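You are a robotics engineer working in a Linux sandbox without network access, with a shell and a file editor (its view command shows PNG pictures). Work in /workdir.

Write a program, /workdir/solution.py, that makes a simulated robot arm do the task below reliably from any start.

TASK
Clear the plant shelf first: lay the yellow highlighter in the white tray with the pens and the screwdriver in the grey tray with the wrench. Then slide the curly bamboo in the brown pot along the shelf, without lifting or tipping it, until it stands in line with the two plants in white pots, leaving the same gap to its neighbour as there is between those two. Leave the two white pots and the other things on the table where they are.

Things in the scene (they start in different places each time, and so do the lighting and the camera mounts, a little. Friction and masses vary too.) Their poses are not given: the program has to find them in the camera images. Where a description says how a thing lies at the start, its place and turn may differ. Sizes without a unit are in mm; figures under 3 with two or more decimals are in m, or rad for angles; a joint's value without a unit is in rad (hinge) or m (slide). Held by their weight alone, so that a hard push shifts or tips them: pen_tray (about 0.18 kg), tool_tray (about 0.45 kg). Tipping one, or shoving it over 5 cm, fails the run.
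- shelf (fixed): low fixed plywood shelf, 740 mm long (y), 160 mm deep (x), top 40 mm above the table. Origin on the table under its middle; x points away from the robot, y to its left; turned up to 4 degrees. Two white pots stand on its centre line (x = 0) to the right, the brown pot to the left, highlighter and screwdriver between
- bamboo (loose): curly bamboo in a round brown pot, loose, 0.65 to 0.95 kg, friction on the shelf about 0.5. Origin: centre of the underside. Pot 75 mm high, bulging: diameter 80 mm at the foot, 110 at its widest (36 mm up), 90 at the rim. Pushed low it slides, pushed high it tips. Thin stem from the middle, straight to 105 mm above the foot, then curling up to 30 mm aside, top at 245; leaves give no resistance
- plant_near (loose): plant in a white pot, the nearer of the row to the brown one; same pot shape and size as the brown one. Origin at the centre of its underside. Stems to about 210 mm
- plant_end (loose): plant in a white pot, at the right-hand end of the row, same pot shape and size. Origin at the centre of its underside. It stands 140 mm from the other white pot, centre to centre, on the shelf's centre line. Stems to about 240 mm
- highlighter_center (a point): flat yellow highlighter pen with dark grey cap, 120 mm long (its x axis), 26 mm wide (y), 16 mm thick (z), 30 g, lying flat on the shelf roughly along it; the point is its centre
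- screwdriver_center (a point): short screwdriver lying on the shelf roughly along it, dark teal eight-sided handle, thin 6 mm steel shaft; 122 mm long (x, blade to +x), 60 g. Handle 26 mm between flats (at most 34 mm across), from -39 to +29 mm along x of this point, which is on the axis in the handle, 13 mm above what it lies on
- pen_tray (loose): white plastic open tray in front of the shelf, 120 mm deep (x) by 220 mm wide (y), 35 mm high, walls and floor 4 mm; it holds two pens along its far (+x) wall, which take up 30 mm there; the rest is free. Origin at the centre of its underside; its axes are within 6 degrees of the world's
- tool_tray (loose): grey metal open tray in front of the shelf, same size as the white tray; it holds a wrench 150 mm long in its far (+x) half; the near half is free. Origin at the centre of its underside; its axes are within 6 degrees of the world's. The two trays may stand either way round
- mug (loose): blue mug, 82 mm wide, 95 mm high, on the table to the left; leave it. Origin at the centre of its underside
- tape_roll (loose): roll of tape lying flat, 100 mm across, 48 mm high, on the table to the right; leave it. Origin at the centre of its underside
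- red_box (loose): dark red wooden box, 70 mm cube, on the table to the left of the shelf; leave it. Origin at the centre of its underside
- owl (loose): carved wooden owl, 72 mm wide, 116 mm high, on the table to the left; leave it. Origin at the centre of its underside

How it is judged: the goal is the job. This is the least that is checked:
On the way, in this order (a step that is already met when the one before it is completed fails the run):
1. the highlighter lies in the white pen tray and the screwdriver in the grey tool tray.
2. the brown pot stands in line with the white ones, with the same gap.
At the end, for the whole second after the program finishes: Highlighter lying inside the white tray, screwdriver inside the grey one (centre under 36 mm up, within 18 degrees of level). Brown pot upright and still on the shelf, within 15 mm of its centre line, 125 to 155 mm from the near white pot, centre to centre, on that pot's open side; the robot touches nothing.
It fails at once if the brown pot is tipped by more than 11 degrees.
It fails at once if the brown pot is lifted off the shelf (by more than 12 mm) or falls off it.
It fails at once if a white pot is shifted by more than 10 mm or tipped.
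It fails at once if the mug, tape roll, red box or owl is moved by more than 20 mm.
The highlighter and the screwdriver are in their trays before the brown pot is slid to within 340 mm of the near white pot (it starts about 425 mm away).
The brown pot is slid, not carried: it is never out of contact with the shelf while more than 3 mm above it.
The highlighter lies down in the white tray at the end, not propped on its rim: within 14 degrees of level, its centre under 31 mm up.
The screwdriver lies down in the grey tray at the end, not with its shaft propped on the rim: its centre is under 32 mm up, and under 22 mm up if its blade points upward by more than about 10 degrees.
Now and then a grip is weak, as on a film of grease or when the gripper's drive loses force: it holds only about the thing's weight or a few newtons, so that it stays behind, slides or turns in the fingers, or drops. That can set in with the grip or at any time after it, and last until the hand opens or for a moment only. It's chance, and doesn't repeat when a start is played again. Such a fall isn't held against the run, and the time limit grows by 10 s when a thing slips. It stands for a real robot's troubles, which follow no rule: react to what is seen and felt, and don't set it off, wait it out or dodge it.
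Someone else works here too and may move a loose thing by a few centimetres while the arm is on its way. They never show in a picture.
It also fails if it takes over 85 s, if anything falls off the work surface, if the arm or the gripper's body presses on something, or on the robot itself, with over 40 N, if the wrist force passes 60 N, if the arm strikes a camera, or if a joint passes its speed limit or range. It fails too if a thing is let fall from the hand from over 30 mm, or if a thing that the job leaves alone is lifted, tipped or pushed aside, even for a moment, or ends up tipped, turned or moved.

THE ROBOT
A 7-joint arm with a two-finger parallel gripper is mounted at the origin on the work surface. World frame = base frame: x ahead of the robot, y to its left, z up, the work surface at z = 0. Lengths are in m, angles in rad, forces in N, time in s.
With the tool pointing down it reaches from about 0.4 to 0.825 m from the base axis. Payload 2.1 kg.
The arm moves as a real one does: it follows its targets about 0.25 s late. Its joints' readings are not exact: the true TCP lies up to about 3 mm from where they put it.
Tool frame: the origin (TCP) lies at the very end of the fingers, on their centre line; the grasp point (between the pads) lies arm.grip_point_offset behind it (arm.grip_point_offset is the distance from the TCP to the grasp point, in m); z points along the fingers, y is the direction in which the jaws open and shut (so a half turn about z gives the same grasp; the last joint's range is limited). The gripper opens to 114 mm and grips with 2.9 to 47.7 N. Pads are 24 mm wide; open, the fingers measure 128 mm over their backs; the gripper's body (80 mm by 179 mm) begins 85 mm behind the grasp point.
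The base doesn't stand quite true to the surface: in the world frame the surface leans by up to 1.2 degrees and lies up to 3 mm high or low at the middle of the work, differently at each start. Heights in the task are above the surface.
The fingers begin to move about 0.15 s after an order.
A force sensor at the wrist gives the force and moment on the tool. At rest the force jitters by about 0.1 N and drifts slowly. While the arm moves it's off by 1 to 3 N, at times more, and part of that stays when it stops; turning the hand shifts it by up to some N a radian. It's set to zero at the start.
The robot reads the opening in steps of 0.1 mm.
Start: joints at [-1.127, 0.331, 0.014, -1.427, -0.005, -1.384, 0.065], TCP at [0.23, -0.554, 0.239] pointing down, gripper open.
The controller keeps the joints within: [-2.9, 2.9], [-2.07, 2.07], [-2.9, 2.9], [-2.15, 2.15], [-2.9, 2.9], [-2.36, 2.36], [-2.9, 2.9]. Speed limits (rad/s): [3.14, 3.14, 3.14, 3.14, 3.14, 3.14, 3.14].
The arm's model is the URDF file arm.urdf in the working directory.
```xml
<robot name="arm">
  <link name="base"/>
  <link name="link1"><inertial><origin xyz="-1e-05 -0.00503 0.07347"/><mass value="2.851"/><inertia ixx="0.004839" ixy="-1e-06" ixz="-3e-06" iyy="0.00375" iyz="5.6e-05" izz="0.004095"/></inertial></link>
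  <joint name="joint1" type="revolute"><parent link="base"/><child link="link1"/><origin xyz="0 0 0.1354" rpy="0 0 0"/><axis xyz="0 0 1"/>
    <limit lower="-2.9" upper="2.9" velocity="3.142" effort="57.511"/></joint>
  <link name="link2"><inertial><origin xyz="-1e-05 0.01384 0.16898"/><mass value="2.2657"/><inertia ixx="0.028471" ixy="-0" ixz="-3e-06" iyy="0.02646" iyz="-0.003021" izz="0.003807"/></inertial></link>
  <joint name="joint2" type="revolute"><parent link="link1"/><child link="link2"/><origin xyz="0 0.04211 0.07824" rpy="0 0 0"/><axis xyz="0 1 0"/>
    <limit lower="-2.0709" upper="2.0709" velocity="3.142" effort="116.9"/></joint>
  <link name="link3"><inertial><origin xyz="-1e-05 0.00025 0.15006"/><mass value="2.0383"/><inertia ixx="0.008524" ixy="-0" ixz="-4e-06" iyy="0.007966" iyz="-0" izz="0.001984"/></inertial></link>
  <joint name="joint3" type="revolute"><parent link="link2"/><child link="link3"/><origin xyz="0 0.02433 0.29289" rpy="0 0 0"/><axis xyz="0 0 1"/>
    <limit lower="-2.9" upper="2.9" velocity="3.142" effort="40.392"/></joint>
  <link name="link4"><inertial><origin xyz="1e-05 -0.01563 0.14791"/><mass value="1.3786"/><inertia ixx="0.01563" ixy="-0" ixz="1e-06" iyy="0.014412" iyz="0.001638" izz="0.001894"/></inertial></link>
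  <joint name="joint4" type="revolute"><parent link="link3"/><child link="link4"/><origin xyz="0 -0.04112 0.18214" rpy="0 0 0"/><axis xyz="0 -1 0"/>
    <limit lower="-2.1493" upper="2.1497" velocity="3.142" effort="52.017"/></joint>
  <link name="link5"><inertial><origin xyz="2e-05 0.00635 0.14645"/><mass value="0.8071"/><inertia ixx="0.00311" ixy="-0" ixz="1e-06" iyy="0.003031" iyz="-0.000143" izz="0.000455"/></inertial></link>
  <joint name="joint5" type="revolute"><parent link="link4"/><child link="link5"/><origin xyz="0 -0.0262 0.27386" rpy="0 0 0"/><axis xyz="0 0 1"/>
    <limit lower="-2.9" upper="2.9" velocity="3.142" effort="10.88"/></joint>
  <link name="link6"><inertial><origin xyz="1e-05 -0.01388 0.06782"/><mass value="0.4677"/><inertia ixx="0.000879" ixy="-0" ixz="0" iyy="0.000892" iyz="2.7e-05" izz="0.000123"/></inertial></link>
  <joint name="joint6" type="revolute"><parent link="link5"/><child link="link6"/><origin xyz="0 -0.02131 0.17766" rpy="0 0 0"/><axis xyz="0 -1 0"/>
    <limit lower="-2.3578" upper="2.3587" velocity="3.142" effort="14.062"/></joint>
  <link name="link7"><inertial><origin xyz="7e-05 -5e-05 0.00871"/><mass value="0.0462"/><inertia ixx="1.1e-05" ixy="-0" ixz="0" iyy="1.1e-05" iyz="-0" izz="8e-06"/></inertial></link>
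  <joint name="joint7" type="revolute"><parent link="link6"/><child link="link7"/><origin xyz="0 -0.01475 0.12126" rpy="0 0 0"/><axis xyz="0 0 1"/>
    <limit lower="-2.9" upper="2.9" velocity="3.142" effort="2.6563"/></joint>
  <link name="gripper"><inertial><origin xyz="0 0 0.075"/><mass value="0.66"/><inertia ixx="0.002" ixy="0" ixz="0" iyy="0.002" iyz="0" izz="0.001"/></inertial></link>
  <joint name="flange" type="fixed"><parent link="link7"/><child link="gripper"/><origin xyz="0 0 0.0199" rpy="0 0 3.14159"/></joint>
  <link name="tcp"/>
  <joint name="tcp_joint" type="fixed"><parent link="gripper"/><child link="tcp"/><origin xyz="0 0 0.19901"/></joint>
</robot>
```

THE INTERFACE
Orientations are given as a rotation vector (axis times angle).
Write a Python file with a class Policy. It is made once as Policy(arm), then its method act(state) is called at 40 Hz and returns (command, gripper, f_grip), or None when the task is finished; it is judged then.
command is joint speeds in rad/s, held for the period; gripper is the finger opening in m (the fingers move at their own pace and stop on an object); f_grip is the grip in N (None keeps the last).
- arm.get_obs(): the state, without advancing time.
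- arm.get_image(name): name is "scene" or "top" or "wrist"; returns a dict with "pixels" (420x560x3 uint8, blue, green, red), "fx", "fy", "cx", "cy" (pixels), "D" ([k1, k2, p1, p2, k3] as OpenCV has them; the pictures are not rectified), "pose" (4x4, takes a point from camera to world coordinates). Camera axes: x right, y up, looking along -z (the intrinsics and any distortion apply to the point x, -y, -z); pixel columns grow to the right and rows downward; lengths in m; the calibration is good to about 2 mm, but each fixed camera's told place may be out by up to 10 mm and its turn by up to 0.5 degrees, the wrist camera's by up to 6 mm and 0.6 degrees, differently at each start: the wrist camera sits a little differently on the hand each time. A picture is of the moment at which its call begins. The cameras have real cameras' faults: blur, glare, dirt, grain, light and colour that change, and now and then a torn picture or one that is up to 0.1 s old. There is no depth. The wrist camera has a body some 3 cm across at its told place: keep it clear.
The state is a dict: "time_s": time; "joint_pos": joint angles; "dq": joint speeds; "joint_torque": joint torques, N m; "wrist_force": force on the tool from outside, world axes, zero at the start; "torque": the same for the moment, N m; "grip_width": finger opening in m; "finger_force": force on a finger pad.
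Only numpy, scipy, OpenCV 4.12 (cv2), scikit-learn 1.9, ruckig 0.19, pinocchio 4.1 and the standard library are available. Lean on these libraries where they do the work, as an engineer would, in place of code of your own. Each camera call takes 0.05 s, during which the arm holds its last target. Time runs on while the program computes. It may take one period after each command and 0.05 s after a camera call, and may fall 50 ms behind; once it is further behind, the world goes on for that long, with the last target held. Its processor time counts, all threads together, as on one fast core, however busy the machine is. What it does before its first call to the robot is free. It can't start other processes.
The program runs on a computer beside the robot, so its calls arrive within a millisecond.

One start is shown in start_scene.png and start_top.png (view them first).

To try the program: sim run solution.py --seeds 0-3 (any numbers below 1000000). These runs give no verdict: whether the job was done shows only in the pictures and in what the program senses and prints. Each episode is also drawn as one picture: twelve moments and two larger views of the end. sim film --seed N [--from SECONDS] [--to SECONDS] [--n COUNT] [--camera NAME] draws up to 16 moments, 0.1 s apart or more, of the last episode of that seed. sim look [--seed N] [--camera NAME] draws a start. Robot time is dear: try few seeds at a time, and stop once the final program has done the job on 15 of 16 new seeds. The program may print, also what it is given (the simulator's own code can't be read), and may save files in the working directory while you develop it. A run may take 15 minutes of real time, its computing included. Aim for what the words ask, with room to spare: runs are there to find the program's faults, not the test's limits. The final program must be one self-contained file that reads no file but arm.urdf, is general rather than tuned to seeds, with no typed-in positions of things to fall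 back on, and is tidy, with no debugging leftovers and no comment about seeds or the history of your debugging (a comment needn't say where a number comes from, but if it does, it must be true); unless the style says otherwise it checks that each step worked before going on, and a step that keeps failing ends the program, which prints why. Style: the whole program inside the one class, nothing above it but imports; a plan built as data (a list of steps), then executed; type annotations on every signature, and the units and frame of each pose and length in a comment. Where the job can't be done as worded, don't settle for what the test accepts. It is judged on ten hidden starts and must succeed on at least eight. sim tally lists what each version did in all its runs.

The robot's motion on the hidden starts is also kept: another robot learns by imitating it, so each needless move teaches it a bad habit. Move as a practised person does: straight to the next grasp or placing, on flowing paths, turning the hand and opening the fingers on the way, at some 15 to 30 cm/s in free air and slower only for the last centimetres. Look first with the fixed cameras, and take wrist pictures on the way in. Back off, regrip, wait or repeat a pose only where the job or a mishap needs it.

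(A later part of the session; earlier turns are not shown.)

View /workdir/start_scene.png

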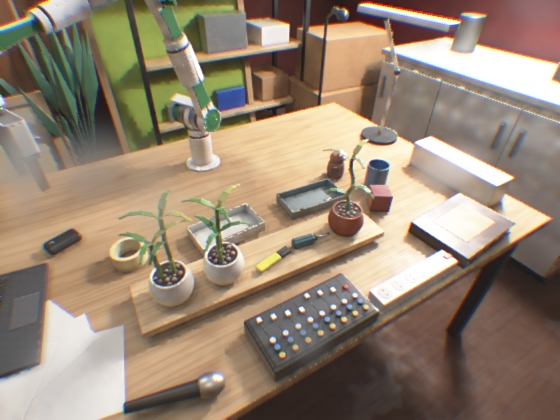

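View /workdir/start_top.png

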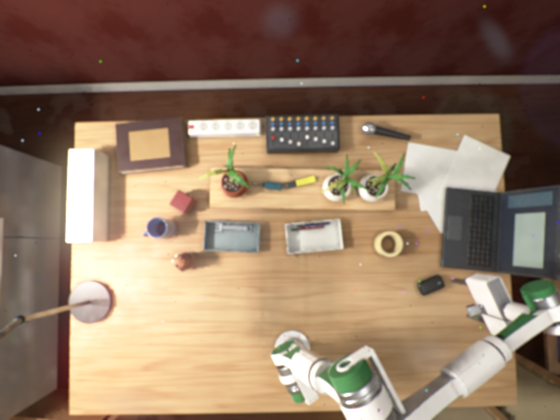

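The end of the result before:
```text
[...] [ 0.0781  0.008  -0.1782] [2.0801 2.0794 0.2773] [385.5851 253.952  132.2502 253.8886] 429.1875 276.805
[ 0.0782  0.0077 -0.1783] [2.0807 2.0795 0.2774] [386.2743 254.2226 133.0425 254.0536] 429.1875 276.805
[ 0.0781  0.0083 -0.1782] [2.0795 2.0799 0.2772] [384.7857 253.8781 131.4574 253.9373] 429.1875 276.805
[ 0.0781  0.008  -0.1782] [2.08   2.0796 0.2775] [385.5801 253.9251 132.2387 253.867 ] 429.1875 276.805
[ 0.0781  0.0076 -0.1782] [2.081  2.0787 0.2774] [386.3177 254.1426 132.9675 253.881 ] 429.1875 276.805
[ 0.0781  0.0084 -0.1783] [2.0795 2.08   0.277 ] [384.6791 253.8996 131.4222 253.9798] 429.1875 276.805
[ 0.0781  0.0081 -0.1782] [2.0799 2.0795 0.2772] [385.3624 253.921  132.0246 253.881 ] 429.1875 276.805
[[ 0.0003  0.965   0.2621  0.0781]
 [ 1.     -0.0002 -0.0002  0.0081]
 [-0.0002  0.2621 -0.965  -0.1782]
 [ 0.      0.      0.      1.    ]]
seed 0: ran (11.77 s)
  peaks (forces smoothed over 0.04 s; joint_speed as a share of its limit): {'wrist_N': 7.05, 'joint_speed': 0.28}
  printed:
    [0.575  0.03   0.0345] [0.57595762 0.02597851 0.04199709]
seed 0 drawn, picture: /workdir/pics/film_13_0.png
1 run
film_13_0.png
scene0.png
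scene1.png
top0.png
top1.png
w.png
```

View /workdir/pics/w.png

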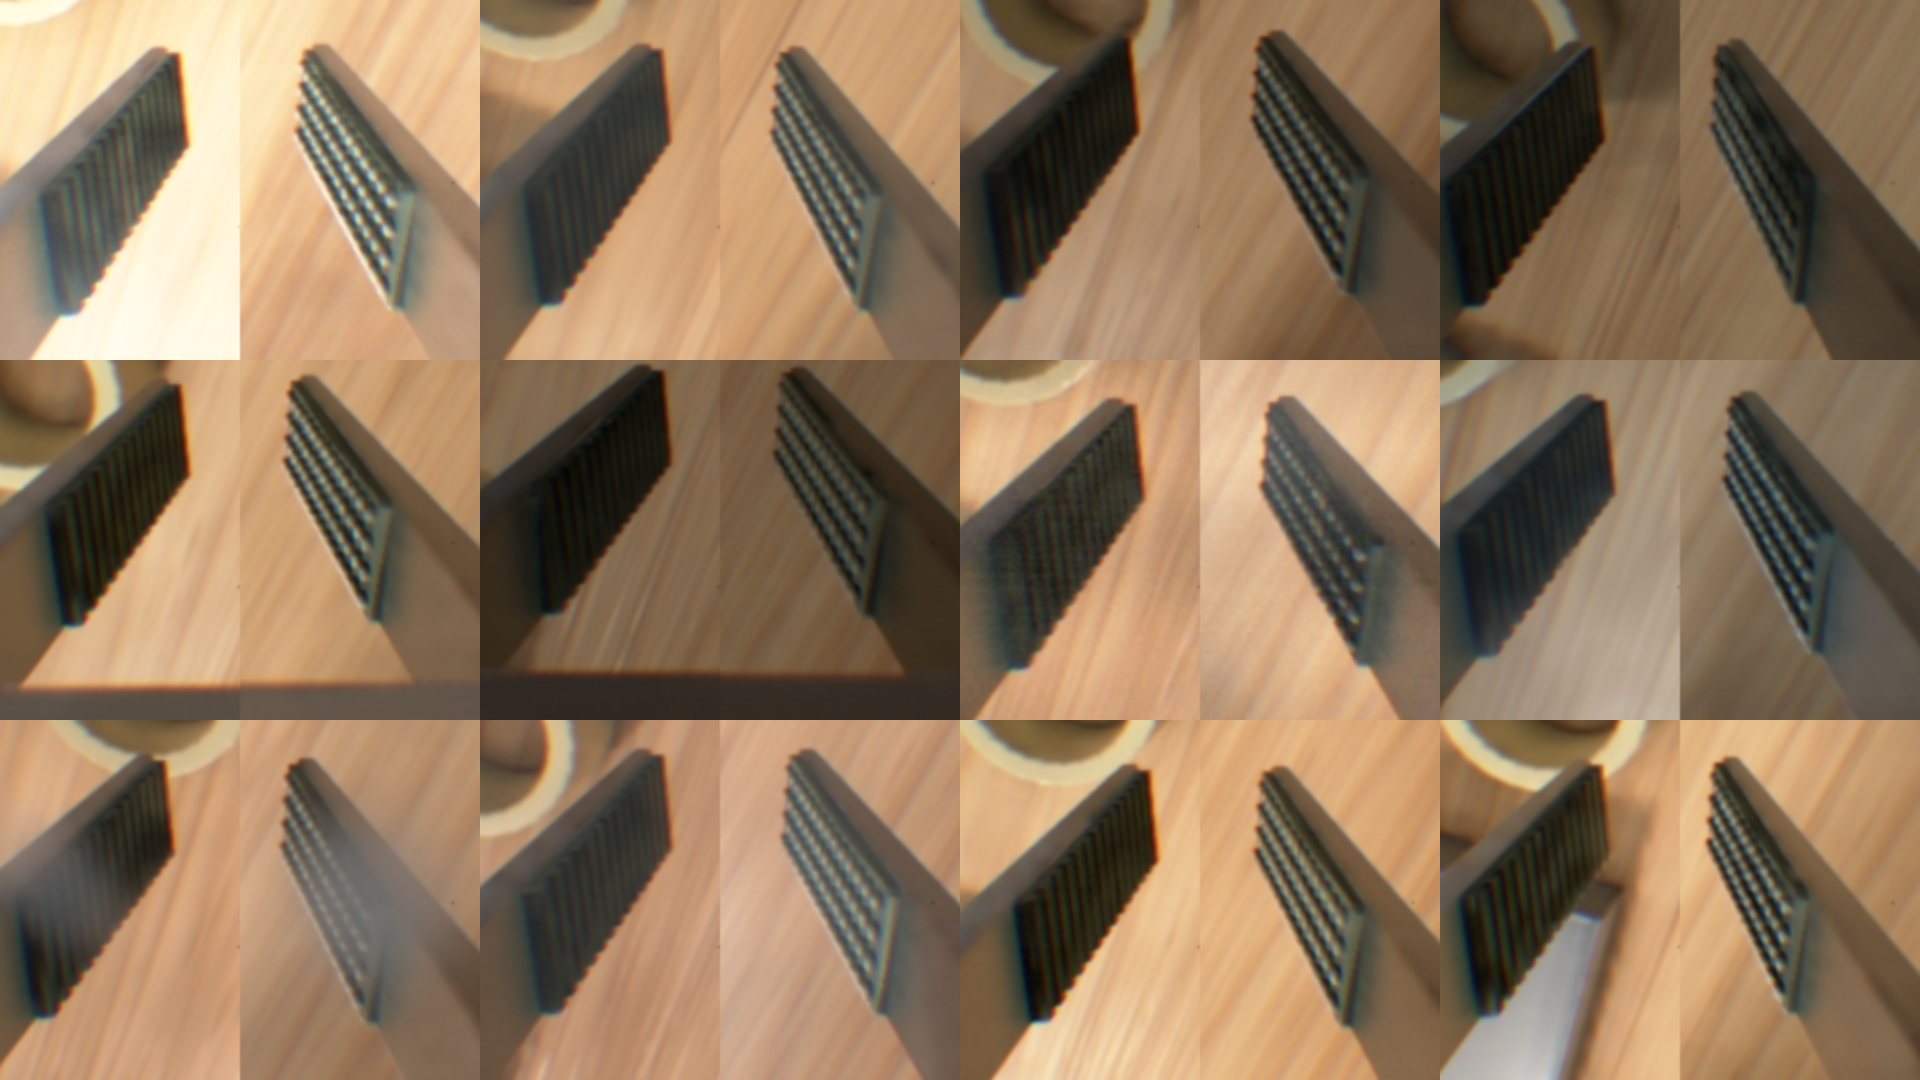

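```bash
cd /workdir; python -c "import matplotlib" ; cat > d.py <<'E'
from k import *
L,I=pickle.load(open('data/dyn.pkl','rb'))
for i,(s,q) in enumerate(L):
    if i%4==0 or 222<i<290:
        a=fk(q)[:3,3];b=fk(s['joint_pos'])[:3,3]
        print(i,round(s['time_s'],3),a*1000//.1/10,b*1000//.1/10,s['wrist_force'].round(1),round(s['grip_width'],4),((s['joint_pos']-q)*1000).round(0) if i%20==0 else '')
o=[im['pixels'] for s,im in I]
print(len(o))
o=o[6:22:1][:16]
cv2.imwrite('pics/w.png',cv2.resize(np.vstack([np.hstack(o[i:i+4]) for i in (0,4,8,12)]),None,fx=.85,fy=.85))
for s,im in I:
    C=np.linalg.inv(fk(s['joint_pos']))@im['pose'];print(s['time_s'],C[:3,3])
E
python d.py
```

View /workdir/pics/w.png

View /workdir/pics/film_13_0.png

```text
0 0.0 [ 233.6 -552.8  235.7] [ 233.5 -552.9  235.7] [0. 0. 0.] 0.1136 [-0.  0.  0.  0. -0. -0. -0.]
4 0.1 [ 235.1 -549.3  235.7] [ 233.7 -552.9  235.7] [ 0.1 -0.2  0.1] 0.1136 
8 0.2 [ 238.5 -541.5  235.8] [ 233.4 -553.1  235.8] [-0.6 -0.1 -0.5] 0.1107 
12 0.35 [ 243.6 -529.7  235.9] [ 232.4 -550.4  237.9] [-0.5  0.2  0.3] 0.0924 
16 0.45 [ 250.2 -514.3  236. ] [ 234.5 -544.5  238.2] [-0.  -0.3  0.1] 0.0789 
20 0.6 [ 258.2 -495.7  236.2] [ 241.1 -528.9  238.7] [-0.5 -0.3 -0.2] 0.0619 [-49.  43.  -3.  61.  -4. -14. -72.]
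24 0.7 [ 267.3 -474.4  236.4] [ 247.2 -516.7  239. ] [-0.6 -0.1 -0.2] 0.0603 
28 0.8 [ 277.6 -450.6  236.6] [ 253.2 -503.   239.1] [-0.3  0.  -0.6] 0.06 
32 0.95 [ 288.7 -424.8  236.8] [ 264.8 -475.9  239.7] [-0.5 -0.8 -0.5] 0.06 
36 1.05 [ 300.5 -397.4  237. ] [ 273.  -458.3  239.8] [ 0.6  0.2 -0.2] 0.06 
40 1.2 [ 312.8 -368.7  237.3] [ 285.  -427.3  240.2] [ 1.   0.7 -0.7] 0.06 [-109.   59.   -7.   72.   -6.  -10. -151.]
44 1.3 [ 325.6 -339.1  237.5] [ 296.1 -402.7  240.3] [-0.9 -0.2 -0.5] 0.06 
48 1.4 [ 338.5 -309.   237.8] [ 306.  -381.5  240.5] [ 0.1  0.8 -0.6] 0.06 
52 1.55 [ 351.5 -278.9  238. ] [ 320.6 -344.5  240.9] [ 0.3  0.5 -0. ] 0.06 
56 1.65 [ 364.3 -249.   238.3] [ 333.8 -320.   240.8] [1.1 0.8 0.3] 0.06 
60 1.8 [ 376.9 -219.9  238.5] [ 350.1 -282.7  241.1] [-0.1 -0.2 -0.5] 0.06 [-145.   25.   -5.   31.   -5.   -2. -198.]
64 1.9 [ 389.  -191.7  238.8] [ 360.3 -257.5  241.3] [ 1.1 -0.6 -0.3] 0.06 
68 2.0 [ 400.5 -165.1  239. ] [ 369.  -235.8  241.4] [ 0.5 -0.5 -0.2] 0.06 
72 2.15 [ 411.1 -140.2  239.2] [ 384.5 -199.4  241.6] [ 0.3  0.7 -0.7] 0.06 
76 2.25 [ 420.9 -117.6  239.4] [ 396.3 -177.4  241.8] [ 1.  -1.   0.6] 0.06 
80 2.4 [429.5 -97.6 239.5] [ 407.8 -147.5  241.8] [ 1.1 -0.4 -0.8] 0.06 [-110.  -18.   -9.  -13.   -3.    0. -149.]
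84 2.5 [436.8 -80.6 239.7] [ 415.  -126.2  241.4] [ 0.7 -0.4 -0.6] 0.06 
88 2.6 [442.7 -67.  239.8] [ 421.6 -110.3  241.5] [ 0.7 -1.2 -0.5] 0.06 
92 2.75 [446.9 -57.1 239.9] [431.4 -86.8 241.7] [ 1.5  0.2 -0.7] 0.06 
96 2.85 [449.4 -51.4 239.9] [437.3 -76.3 241.8] [ 1.5 -1.4  0.1] 0.06 
100 3.0 [450.2 -49.9 239.8] [442.8 -62.8 242.1] [ 1.1 -1.3 -0.2] 0.06 [-23. -16.  -4. -11.  -4.  -0. -33.]
104 3.1 [455.1 -47.6 237.5] [446.  -58.  242.1] [ 1.6  0.  -0.1] 0.06 
108 3.2 [465.6 -42.7 232.6] [448.3 -55.2 241.6] [ 0.9 -0.7 -0.1] 0.06 
112 3.35 [480.6 -35.6 225.5] [456.  -50.8 238.4] [ 1.  -1.2  0. ] 0.06 
116 3.45 [498.8 -27.1 217. ] [462.9 -47.3 235.2] [-0.3 -0.4  0.8] 0.06 
120 3.6 [519.1 -17.5 207.4] [482.4 -38.8 226.8] [ 0.6 -0.6 -1.1] 0.06 [-36. -85.  -4. -54.  -3. -29. -35.]
124 3.7 [540.3  -7.6 197.5] [497.1 -32.6 220.6] [ 1.2 -1.   0.1] 0.06 
128 3.8 [561.1   2.3 187.6] [511.4 -25.3 213.5] [ 1.4 -0.9  0.2] 0.06 
132 3.95 [580.5  11.4 178.5] [539.5 -12.9 201.2] [ 1.3  0.1 -0.7] 0.06 
136 4.05 [597.3  19.3 170.6] [555.2  -5.5 193.9] [ 1.3 -0.4 -0.1] 0.06 
140 4.2 [610.2  25.3 164.6] [578.7   5.9 182.4] [ 1.9 -0.9  0.5] 0.06 [-23. -78.  -3. -67.  -3.  -8. -22.]
144 4.3 [618.   29.1 160.8] [593.4  12.3 176. ] [ 1.6 -0.6 -0.3] 0.06 
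148 4.4 [619.9  29.9 159.8] [603.9  17.6 170.9] [ 0.8 -0.1 -0.3] 0.06 
152 4.5 [618.6  29.9 156.9] [611.6  21.4 167.1] [ 1.6 -0.5 -0.4] 0.06 
156 4.6 [615.8  30.  150.7] [615.8  23.6 164.3] [ 1.6 -0.1 -0.1] 0.06 
160 4.75 [611.8  30.  141.9] [618.3  25.2 160.7] [ 1.2 -0.9  0.3] 0.06 [ -3.  -6.  -3.  35.  -4. -34.  -3.]
164 4.85 [607.   29.9 131.2] [618.1  25.7 156.4] [ 1.4 -1.  -0.2] 0.06 
168 5.0 [601.6  30.  119.3] [612.7  25.8 144.3] [ 1.6 -0.7 -0.3] 0.06 
172 5.1 [596.   30.  106.8] [608.4  25.8 135.8] [ 0.5 -0.3 -0.6] 0.06 
176 5.2 [590.5  29.9  94.6] [604.4  25.9 126.4] [ 1.4 -1.  -0.7] 0.06 
180 5.35 [585.4  29.9  83.1] [597.1  25.9 110.7] [ 1.4 -0.3  0.5] 0.06 [ -3.  -7.  -3.  57.  -4. -62.  -3.]
184 5.45 [581.   29.9  73.3] [592.7  25.9 101.4] [ 1.  -0.4  0.2] 0.06 
188 5.6 [577.5  30.   65.7] [586.5  26.   86.9] [ 1.  -0.1  0. ] 0.06 
192 5.7 [575.5  29.9  61.1] [582.5  25.9  79.2] [ 1.3 -0.6 -0.2] 0.06 
196 5.8 [574.9  30.   60. ] [579.4  26.   72.8] [ 1.2 -0.3 -0.3] 0.06 
200 5.9 [574.9  30.   60. ] [577.6  26.   68. ] [ 1.2 -1.1  0.1] 0.06 [ -2.  -6.  -3.  12.  -4. -16.  -2.]
204 6.0 [574.9  30.   59.9] [576.6  26.   65.4] [ 1.7  0.  -0. ] 0.06 
208 6.1 [574.9  30.   59.9] [576.2  26.1  64. ] [ 1.3  0.2 -0.3] 0.06 
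212 6.2 [575.   29.9  59.9] [576.   26.1  63.3] [ 1.5 -0.2 -0.2] 0.06 
216 6.35 [574.9  29.9  59.9] [575.9  26.1  62.9] [ 1.5 -0.2 -0.1] 0.06 
220 6.45 [574.9  30.   59.5] [575.8  26.1  62.8] [ 1.4 -0.2 -0.2] 0.06 [-1. -5. -3.  1. -5. -1. -1.]
223 6.525 [575.   29.9  57.9] [575.8  26.1  62.7] [ 1.4 -0.3 -0.3] 0.06 
224 6.55 [574.9  29.9  57.4] [575.8  26.1  62.7] [ 1.4 -0.4 -0.1] 0.06 
225 6.575 [574.9  29.9  56.9] [575.9  26.1  62.6] [ 1.3 -0.3 -0.2] 0.06 
226 6.6 [574.9  29.9  56.4] [575.9  26.1  62.4] [ 1.4 -0.4 -0. ] 0.06 
227 6.625 [575.  30.  56.] [575.9  26.1  62.3] [ 1.1 -0.2  0. ] 0.06 
228 6.65 [574.9  29.9  55.4] [575.9  26.1  62. ] [ 1.5 -0.3 -0.2] 0.06 
229 6.675 [574.9  30.   54.9] [575.9  26.1  61.7] [ 1.3 -0.1  0.1] 0.06 
230 6.7 [574.9  30.   54.5] [575.8  26.1  61.4] [ 1.7 -0.  -0. ] 0.06 
231 6.725 [574.9  30.   53.9] [575.8  26.1  61.1] [ 1.7 -0.2 -0. ] 0.06 
232 6.75 [574.9  29.9  53.5] [575.8  26.1  60.7] [ 1.3 -0.1  0.1] 0.06 
233 6.775 [574.9  30.   52.9] [575.8  26.1  60.3] [ 1.1 -0.4 -0.2] 0.06 
234 6.8 [574.9  29.9  52.4] [575.8  26.1  59.9] [ 0.9 -0.3 -0.2] 0.06 
235 6.825 [574.9  30.   51.9] [575.8  26.1  59.5] [ 1.4 -0.3 -0.1] 0.06 
236 6.85 [574.9  30.   51.4] [575.8  26.1  59. ] [ 1.5 -0.3 -0.1] 0.06 
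237 6.875 [574.9  30.   51. ] [575.8  26.1  58.6] [ 1.2 -0.2  0. ] 0.06 
238 6.9 [574.9  29.9  50.4] [575.8  26.1  58.1] [ 1.  -0.4  0.7] 0.06 
239 6.925 [575.  30.  50.] [575.8  26.1  57.7] [1.  0.  0.2] 0.06 
240 6.95 [575.   30.   49.4] [575.8  26.1  57.2] [ 1.  -0.3  0.3] 0.06 [ -1. -10.  -3.   4.  -4. -10.  -1.]
241 6.975 [574.9  30.   49. ] [575.8  26.1  56.7] [ 1.1 -0.2  0.1] 0.06 
242 7.0 [574.9  30.   48.4] [575.8  26.1  56.2] [ 1.1 -0.2 -0.2] 0.06 
243 7.025 [574.9  29.9  47.9] [575.8  26.1  55.8] [ 1.3 -0.7 -0.4] 0.06 
244 7.05 [575.   29.9  47.5] [575.8  26.1  55.3] [ 1.2 -0.7  0. ] 0.06 
245 7.075 [574.9  29.9  47. ] [575.8  26.   54.8] [ 1.2 -0.3  0.1] 0.06 
246 7.1 [574.9  30.   46.4] [575.8  25.9  54.3] [ 1.2 -0.   0.2] 0.06 
247 7.125 [575.   30.   45.9] [575.8  26.   53.8] [ 1.  -0.2  0.4] 0.06 
248 7.15 [574.9  30.   45.5] [575.8  25.9  53.3] [ 1.2 -0.2  0.3] 0.06 
249 7.175 [575.  30.  45.] [575.8  25.9  52.8] [1.1 0.  0.1] 0.06 
250 7.2 [575.   30.   44.4] [575.8  25.9  52.3] [ 1.4  0.1 -0.2] 0.06 
251 7.225 [575.   29.9  43.9] [575.8  25.9  51.8] [ 1.4 -0.2 -0.2] 0.06 
252 7.25 [575.   30.   43.5] [575.8  25.9  51.4] [ 1.4 -0.3 -0.7] 0.06 
253 7.275 [574.9  30.   43. ] [575.8  25.9  50.9] [ 1.6 -0.4 -0.5] 0.06 
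254 7.3 [574.9  29.9  42.4] [575.8  25.9  50.4] [ 1.5 -0.7 -0.3] 0.06 
255 7.325 [574.9  29.9  41.9] [575.8  25.9  49.9] [ 1.6 -0.5 -0.2] 0.06 
256 7.35 [574.9  29.9  41.4] [575.8  25.9  49.4] [ 1.6 -0.5  0.1] 0.06 
257 7.375 [574.9  29.9  41. ] [575.8  25.9  48.9] [ 1.6 -0.4 -0.1] 0.06 
258 7.4 [574.9  29.9  40.4] [575.8  25.9  48.4] [ 1.4 -0.5  0.2] 0.06 
259 7.425 [574.9  30.   39.9] [575.8  25.9  47.9] [ 1.1 -0.3 -0.4] 0.06 
260 7.45 [574.9  29.9  39.5] [575.8  25.9  47.4] [ 1.5 -0.5 -0.3] 0.06 [ -1. -11.  -4.   4.  -4. -11.  -1.]
261 7.475 [574.9  29.9  38.9] [575.9  25.9  46.9] [ 1.6 -0.4 -0.3] 0.06 
262 7.5 [574.9  29.9  38.4] [575.9  25.9  46.4] [ 1.6 -0.3  0.1] 0.06 
263 7.525 [574.9  30.   37.9] [575.9  25.9  45.9] [ 1.7 -0.1 -0.1] 0.06 
264 7.55 [574.9  29.9  37.5] [575.9  25.9  45.4] [ 1.6 -0.  -0. ] 0.06 
265 7.575 [574.9  30.   36.9] [575.9  25.9  44.9] [ 1.6 -0.1 -0.3] 0.06 
266 7.6 [574.9  30.   36.5] [575.9  25.9  44.4] [ 1.6 -0.2 -0.3] 0.06 
267 7.625 [574.9  30.   35.9] [575.9  25.9  43.9] [ 1.4 -0.1 -0.6] 0.06 
268 7.65 [575.   29.9  35.4] [575.9  25.9  43.4] [ 1.4 -0.4 -0.2] 0.06 
269 7.675 [575.   29.9  35. ] [575.9  25.9  42.9] [ 1.2 -0.1 -0.2] 0.06 
270 7.7 [574.9  30.   34.4] [575.9  25.9  42.4] [ 1.4 -0.1 -0.3] 0.06 
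271 7.725 [574.9  29.9  41.9] [575.9  25.9  41.9] [0.5 0.  3.9] 0.06 
272 7.75 [575.   30.   41.9] [575.9  25.8  42. ] [-0.1 -0.2  4.2] 0.06 
273 7.775 [574.9  29.9  41.9] [576.   25.7  41.9] [-0.8 -0.1  6.6] 0.06 
274 7.8 [575.   30.   41.9] [576.   25.7  41.9] [-0.8  0.3  6.8] 0.06 
275 7.825 [574.9  29.9  41.9] [576.   25.7  41.9] [-1.  -0.3  6.7] 0.06 
276 7.85 [575.   29.9  41.9] [576.   25.7  41.9] [-0.8 -0.4  6.7] 0.06 
277 7.875 [574.9  29.9  41.9] [576.   25.7  41.9] [-0.8 -0.1  6.7] 0.06 
278 7.9 [575.   30.   41.9] [576.   25.7  41.9] [-0.5 -0.2  6.5] 0.06 
279 7.925 [574.9  29.9  41.9] [576.   25.7  41.9] [-0.  -0.2  6.4] 0.06 
280 7.95 [575.   29.9  41.9] [575.9  25.7  41.9] [ 0.4 -0.1  6.1] 0.06 [-1. -0. -4. -2. -5.  5. -8.]
281 7.975 [574.9  29.9  41.9] [575.9  25.7  41.9] [ 0.5 -0.3  5.8] 0.06 
282 8.0 [575.   30.   41.9] [575.9  25.7  41.9] [ 0.8 -0.1  5.7] 0.06 
283 8.025 [574.9  29.9  41.9] [575.9  25.7  41.9] [ 0.9 -0.3  5.8] 0.06 
284 8.05 [575.   29.9  41.9] [575.9  25.7  41.9] [ 1.  -0.   5.6] 0.06 
285 8.075 [574.9  29.9  41.9] [575.9  25.7  41.9] [ 1.1 -0.   5.7] 0.06 
286 8.1 [575.   30.   41.9] [575.9  25.7  41.9] [1.1 0.  5.9] 0.06 
287 8.125 [574.9  29.9  41.9] [575.9  25.7  41.9] [ 0.9 -0.2  5.7] 0.06 
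288 8.15 [575.   29.9  41.9] [575.9  25.7  41.9] [ 0.9 -0.1  5.7] 0.06 
289 8.175 [574.9  29.9  41.9] [575.9  25.7  41.9] [ 1.  -0.1  5.2] 0.06 
292 8.25 [575.   29.9  41.9] [575.9  25.7  41.9] [ 1.  -0.4  5.1] 0.06 
296 8.35 [575.   29.9  41.9] [575.9  25.7  42. ] [ 0.9 -0.6  3.9] 0.06 
300 8.45 [575.   29.9  41.9] [575.9  25.8  42. ] [ 1.2 -0.2  1.5] 0.06 [-1. -1. -4. -2. -5.  5. -5.]
304 8.55 [575.   30.   45.3] [575.2  25.7  42.3] [ 1.2 -0.3 -0.2] 0.06 
308 8.65 [575.   30.   54.1] [574.6  25.6  43.1] [ 1.2 -1.  -0.6] 0.06 
312 8.75 [574.9  29.9  66.6] [574.1  25.6  46.8] [ 1.8 -0.1 -0.6] 0.06 
316 8.85 [574.9  29.9  80.9] [574.8  25.7  54.1] [ 0.8 -0.1 -0.9] 0.06 
320 8.95 [574.9  30.   95.3] [575.4  25.8  64.5] [ 0.1 -1.2 -0.7] 0.06 [ -1.  32.  -4. -32.  -6.  68.  -1.]
324 9.05 [575.   30.  107.8] [575.7  25.8  76.9] [ 0.6 -1.  -0.3] 0.06 
328 9.15 [574.9  29.9 116.6] [576.   25.8  90. ] [ 1.7 -0.2  0.2] 0.06 
332 9.25 [574.9  30.  120. ] [576.1  25.9 102.1] [ 1.4 -0.5  0.2] 0.06 
336 9.35 [574.9  30.  120. ] [576.   25.9 111.5] [ 1.9 -0.4 -0.3] 0.06 
340 9.45 [574.9  30.  120. ] [575.8  25.9 117.1] [ 1.2 -0.4  0.2] 0.059 [-1.  1. -4. -6. -5. 12. -1.]
344 9.6 [574.9  30.  120. ] [575.5  25.8 120.6] [ 1.4 -0.7  0.2] 0.0421 
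348 9.7 [574.9  30.  120. ] [575.4  25.8 121.5] [ 1.2 -0.8 -0.2] 0.0287 
352 9.8 [574.9  30.  120. ] [575.4  25.8 122. ] [ 1.3 -0.7 -0.2] 0.0152 
356 9.95 [575.  30. 120.] [575.4  25.8 122.4] [ 1.3 -0.8  0.2] 0.0011 
360 10.05 [575.  30. 120.] [575.4  25.8 122.5] [ 1.1 -0.8 -0.1] 0.0005 [-1. -4. -4. -0. -5. -0. -1.]
364 10.2 [574.9  30.  120. ] [575.5  25.8 122.6] [ 1.2 -0.8  0.1] 0.0005 
368 10.3 [574.9  30.  120. ] [575.5  25.8 122.6] [ 1.3 -0.9  0.2] 0.0005 
372 10.4 [574.9  30.  120. ] [575.5  25.9 122.6] [ 1.3 -0.6  0. ] 0.0005 
23
0.225 [ 0.0781  0.0084 -0.1782]
0.525 [ 0.0781  0.0084 -0.1782]
0.825 [ 0.0781  0.0084 -0.1782]
1.125 [ 0.0781  0.0084 -0.1782]
1.425 [ 0.0781  0.0084 -0.1782]
1.725 [ 0.0781  0.0084 -0.1782]
2.025 [ 0.0781  0.0084 -0.1782]
2.325 [ 0.0781  0.0084 -0.1782]
2.625 [ 0.0781  0.0084 -0.1782]
2.925 [ 0.0781  0.0084 -0.1782]
3.225 [ 0.0781  0.0084 -0.1782]
3.525 [ 0.0781  0.0084 -0.1782]
3.825 [ 0.0781  0.0084 -0.1782]
4.125 [ 0.0781  0.0084 -0.1782]
4.625 [ 0.0781  0.0084 -0.1782]
4.925 [ 0.0781  0.0084 -0.1782]
5.225 [ 0.0781  0.0084 -0.1782]
5.525 [ 0.0781  0.0084 -0.1782]
6.275 [ 0.0781  0.0084 -0.1782]
9.5 [ 0.0781  0.0084 -0.1782]
9.8 [ 0.0781  0.0084 -0.1782]
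10.1 [ 0.0781  0.0084 -0.1782]
10.4 [ 0.0781  0.0084 -0.1782]
Traceback (most recent call last):
  File "<string>", line 1, in <module>
    import matplotlib
ModuleNotFoundError: No module named 'matplotlib'
```

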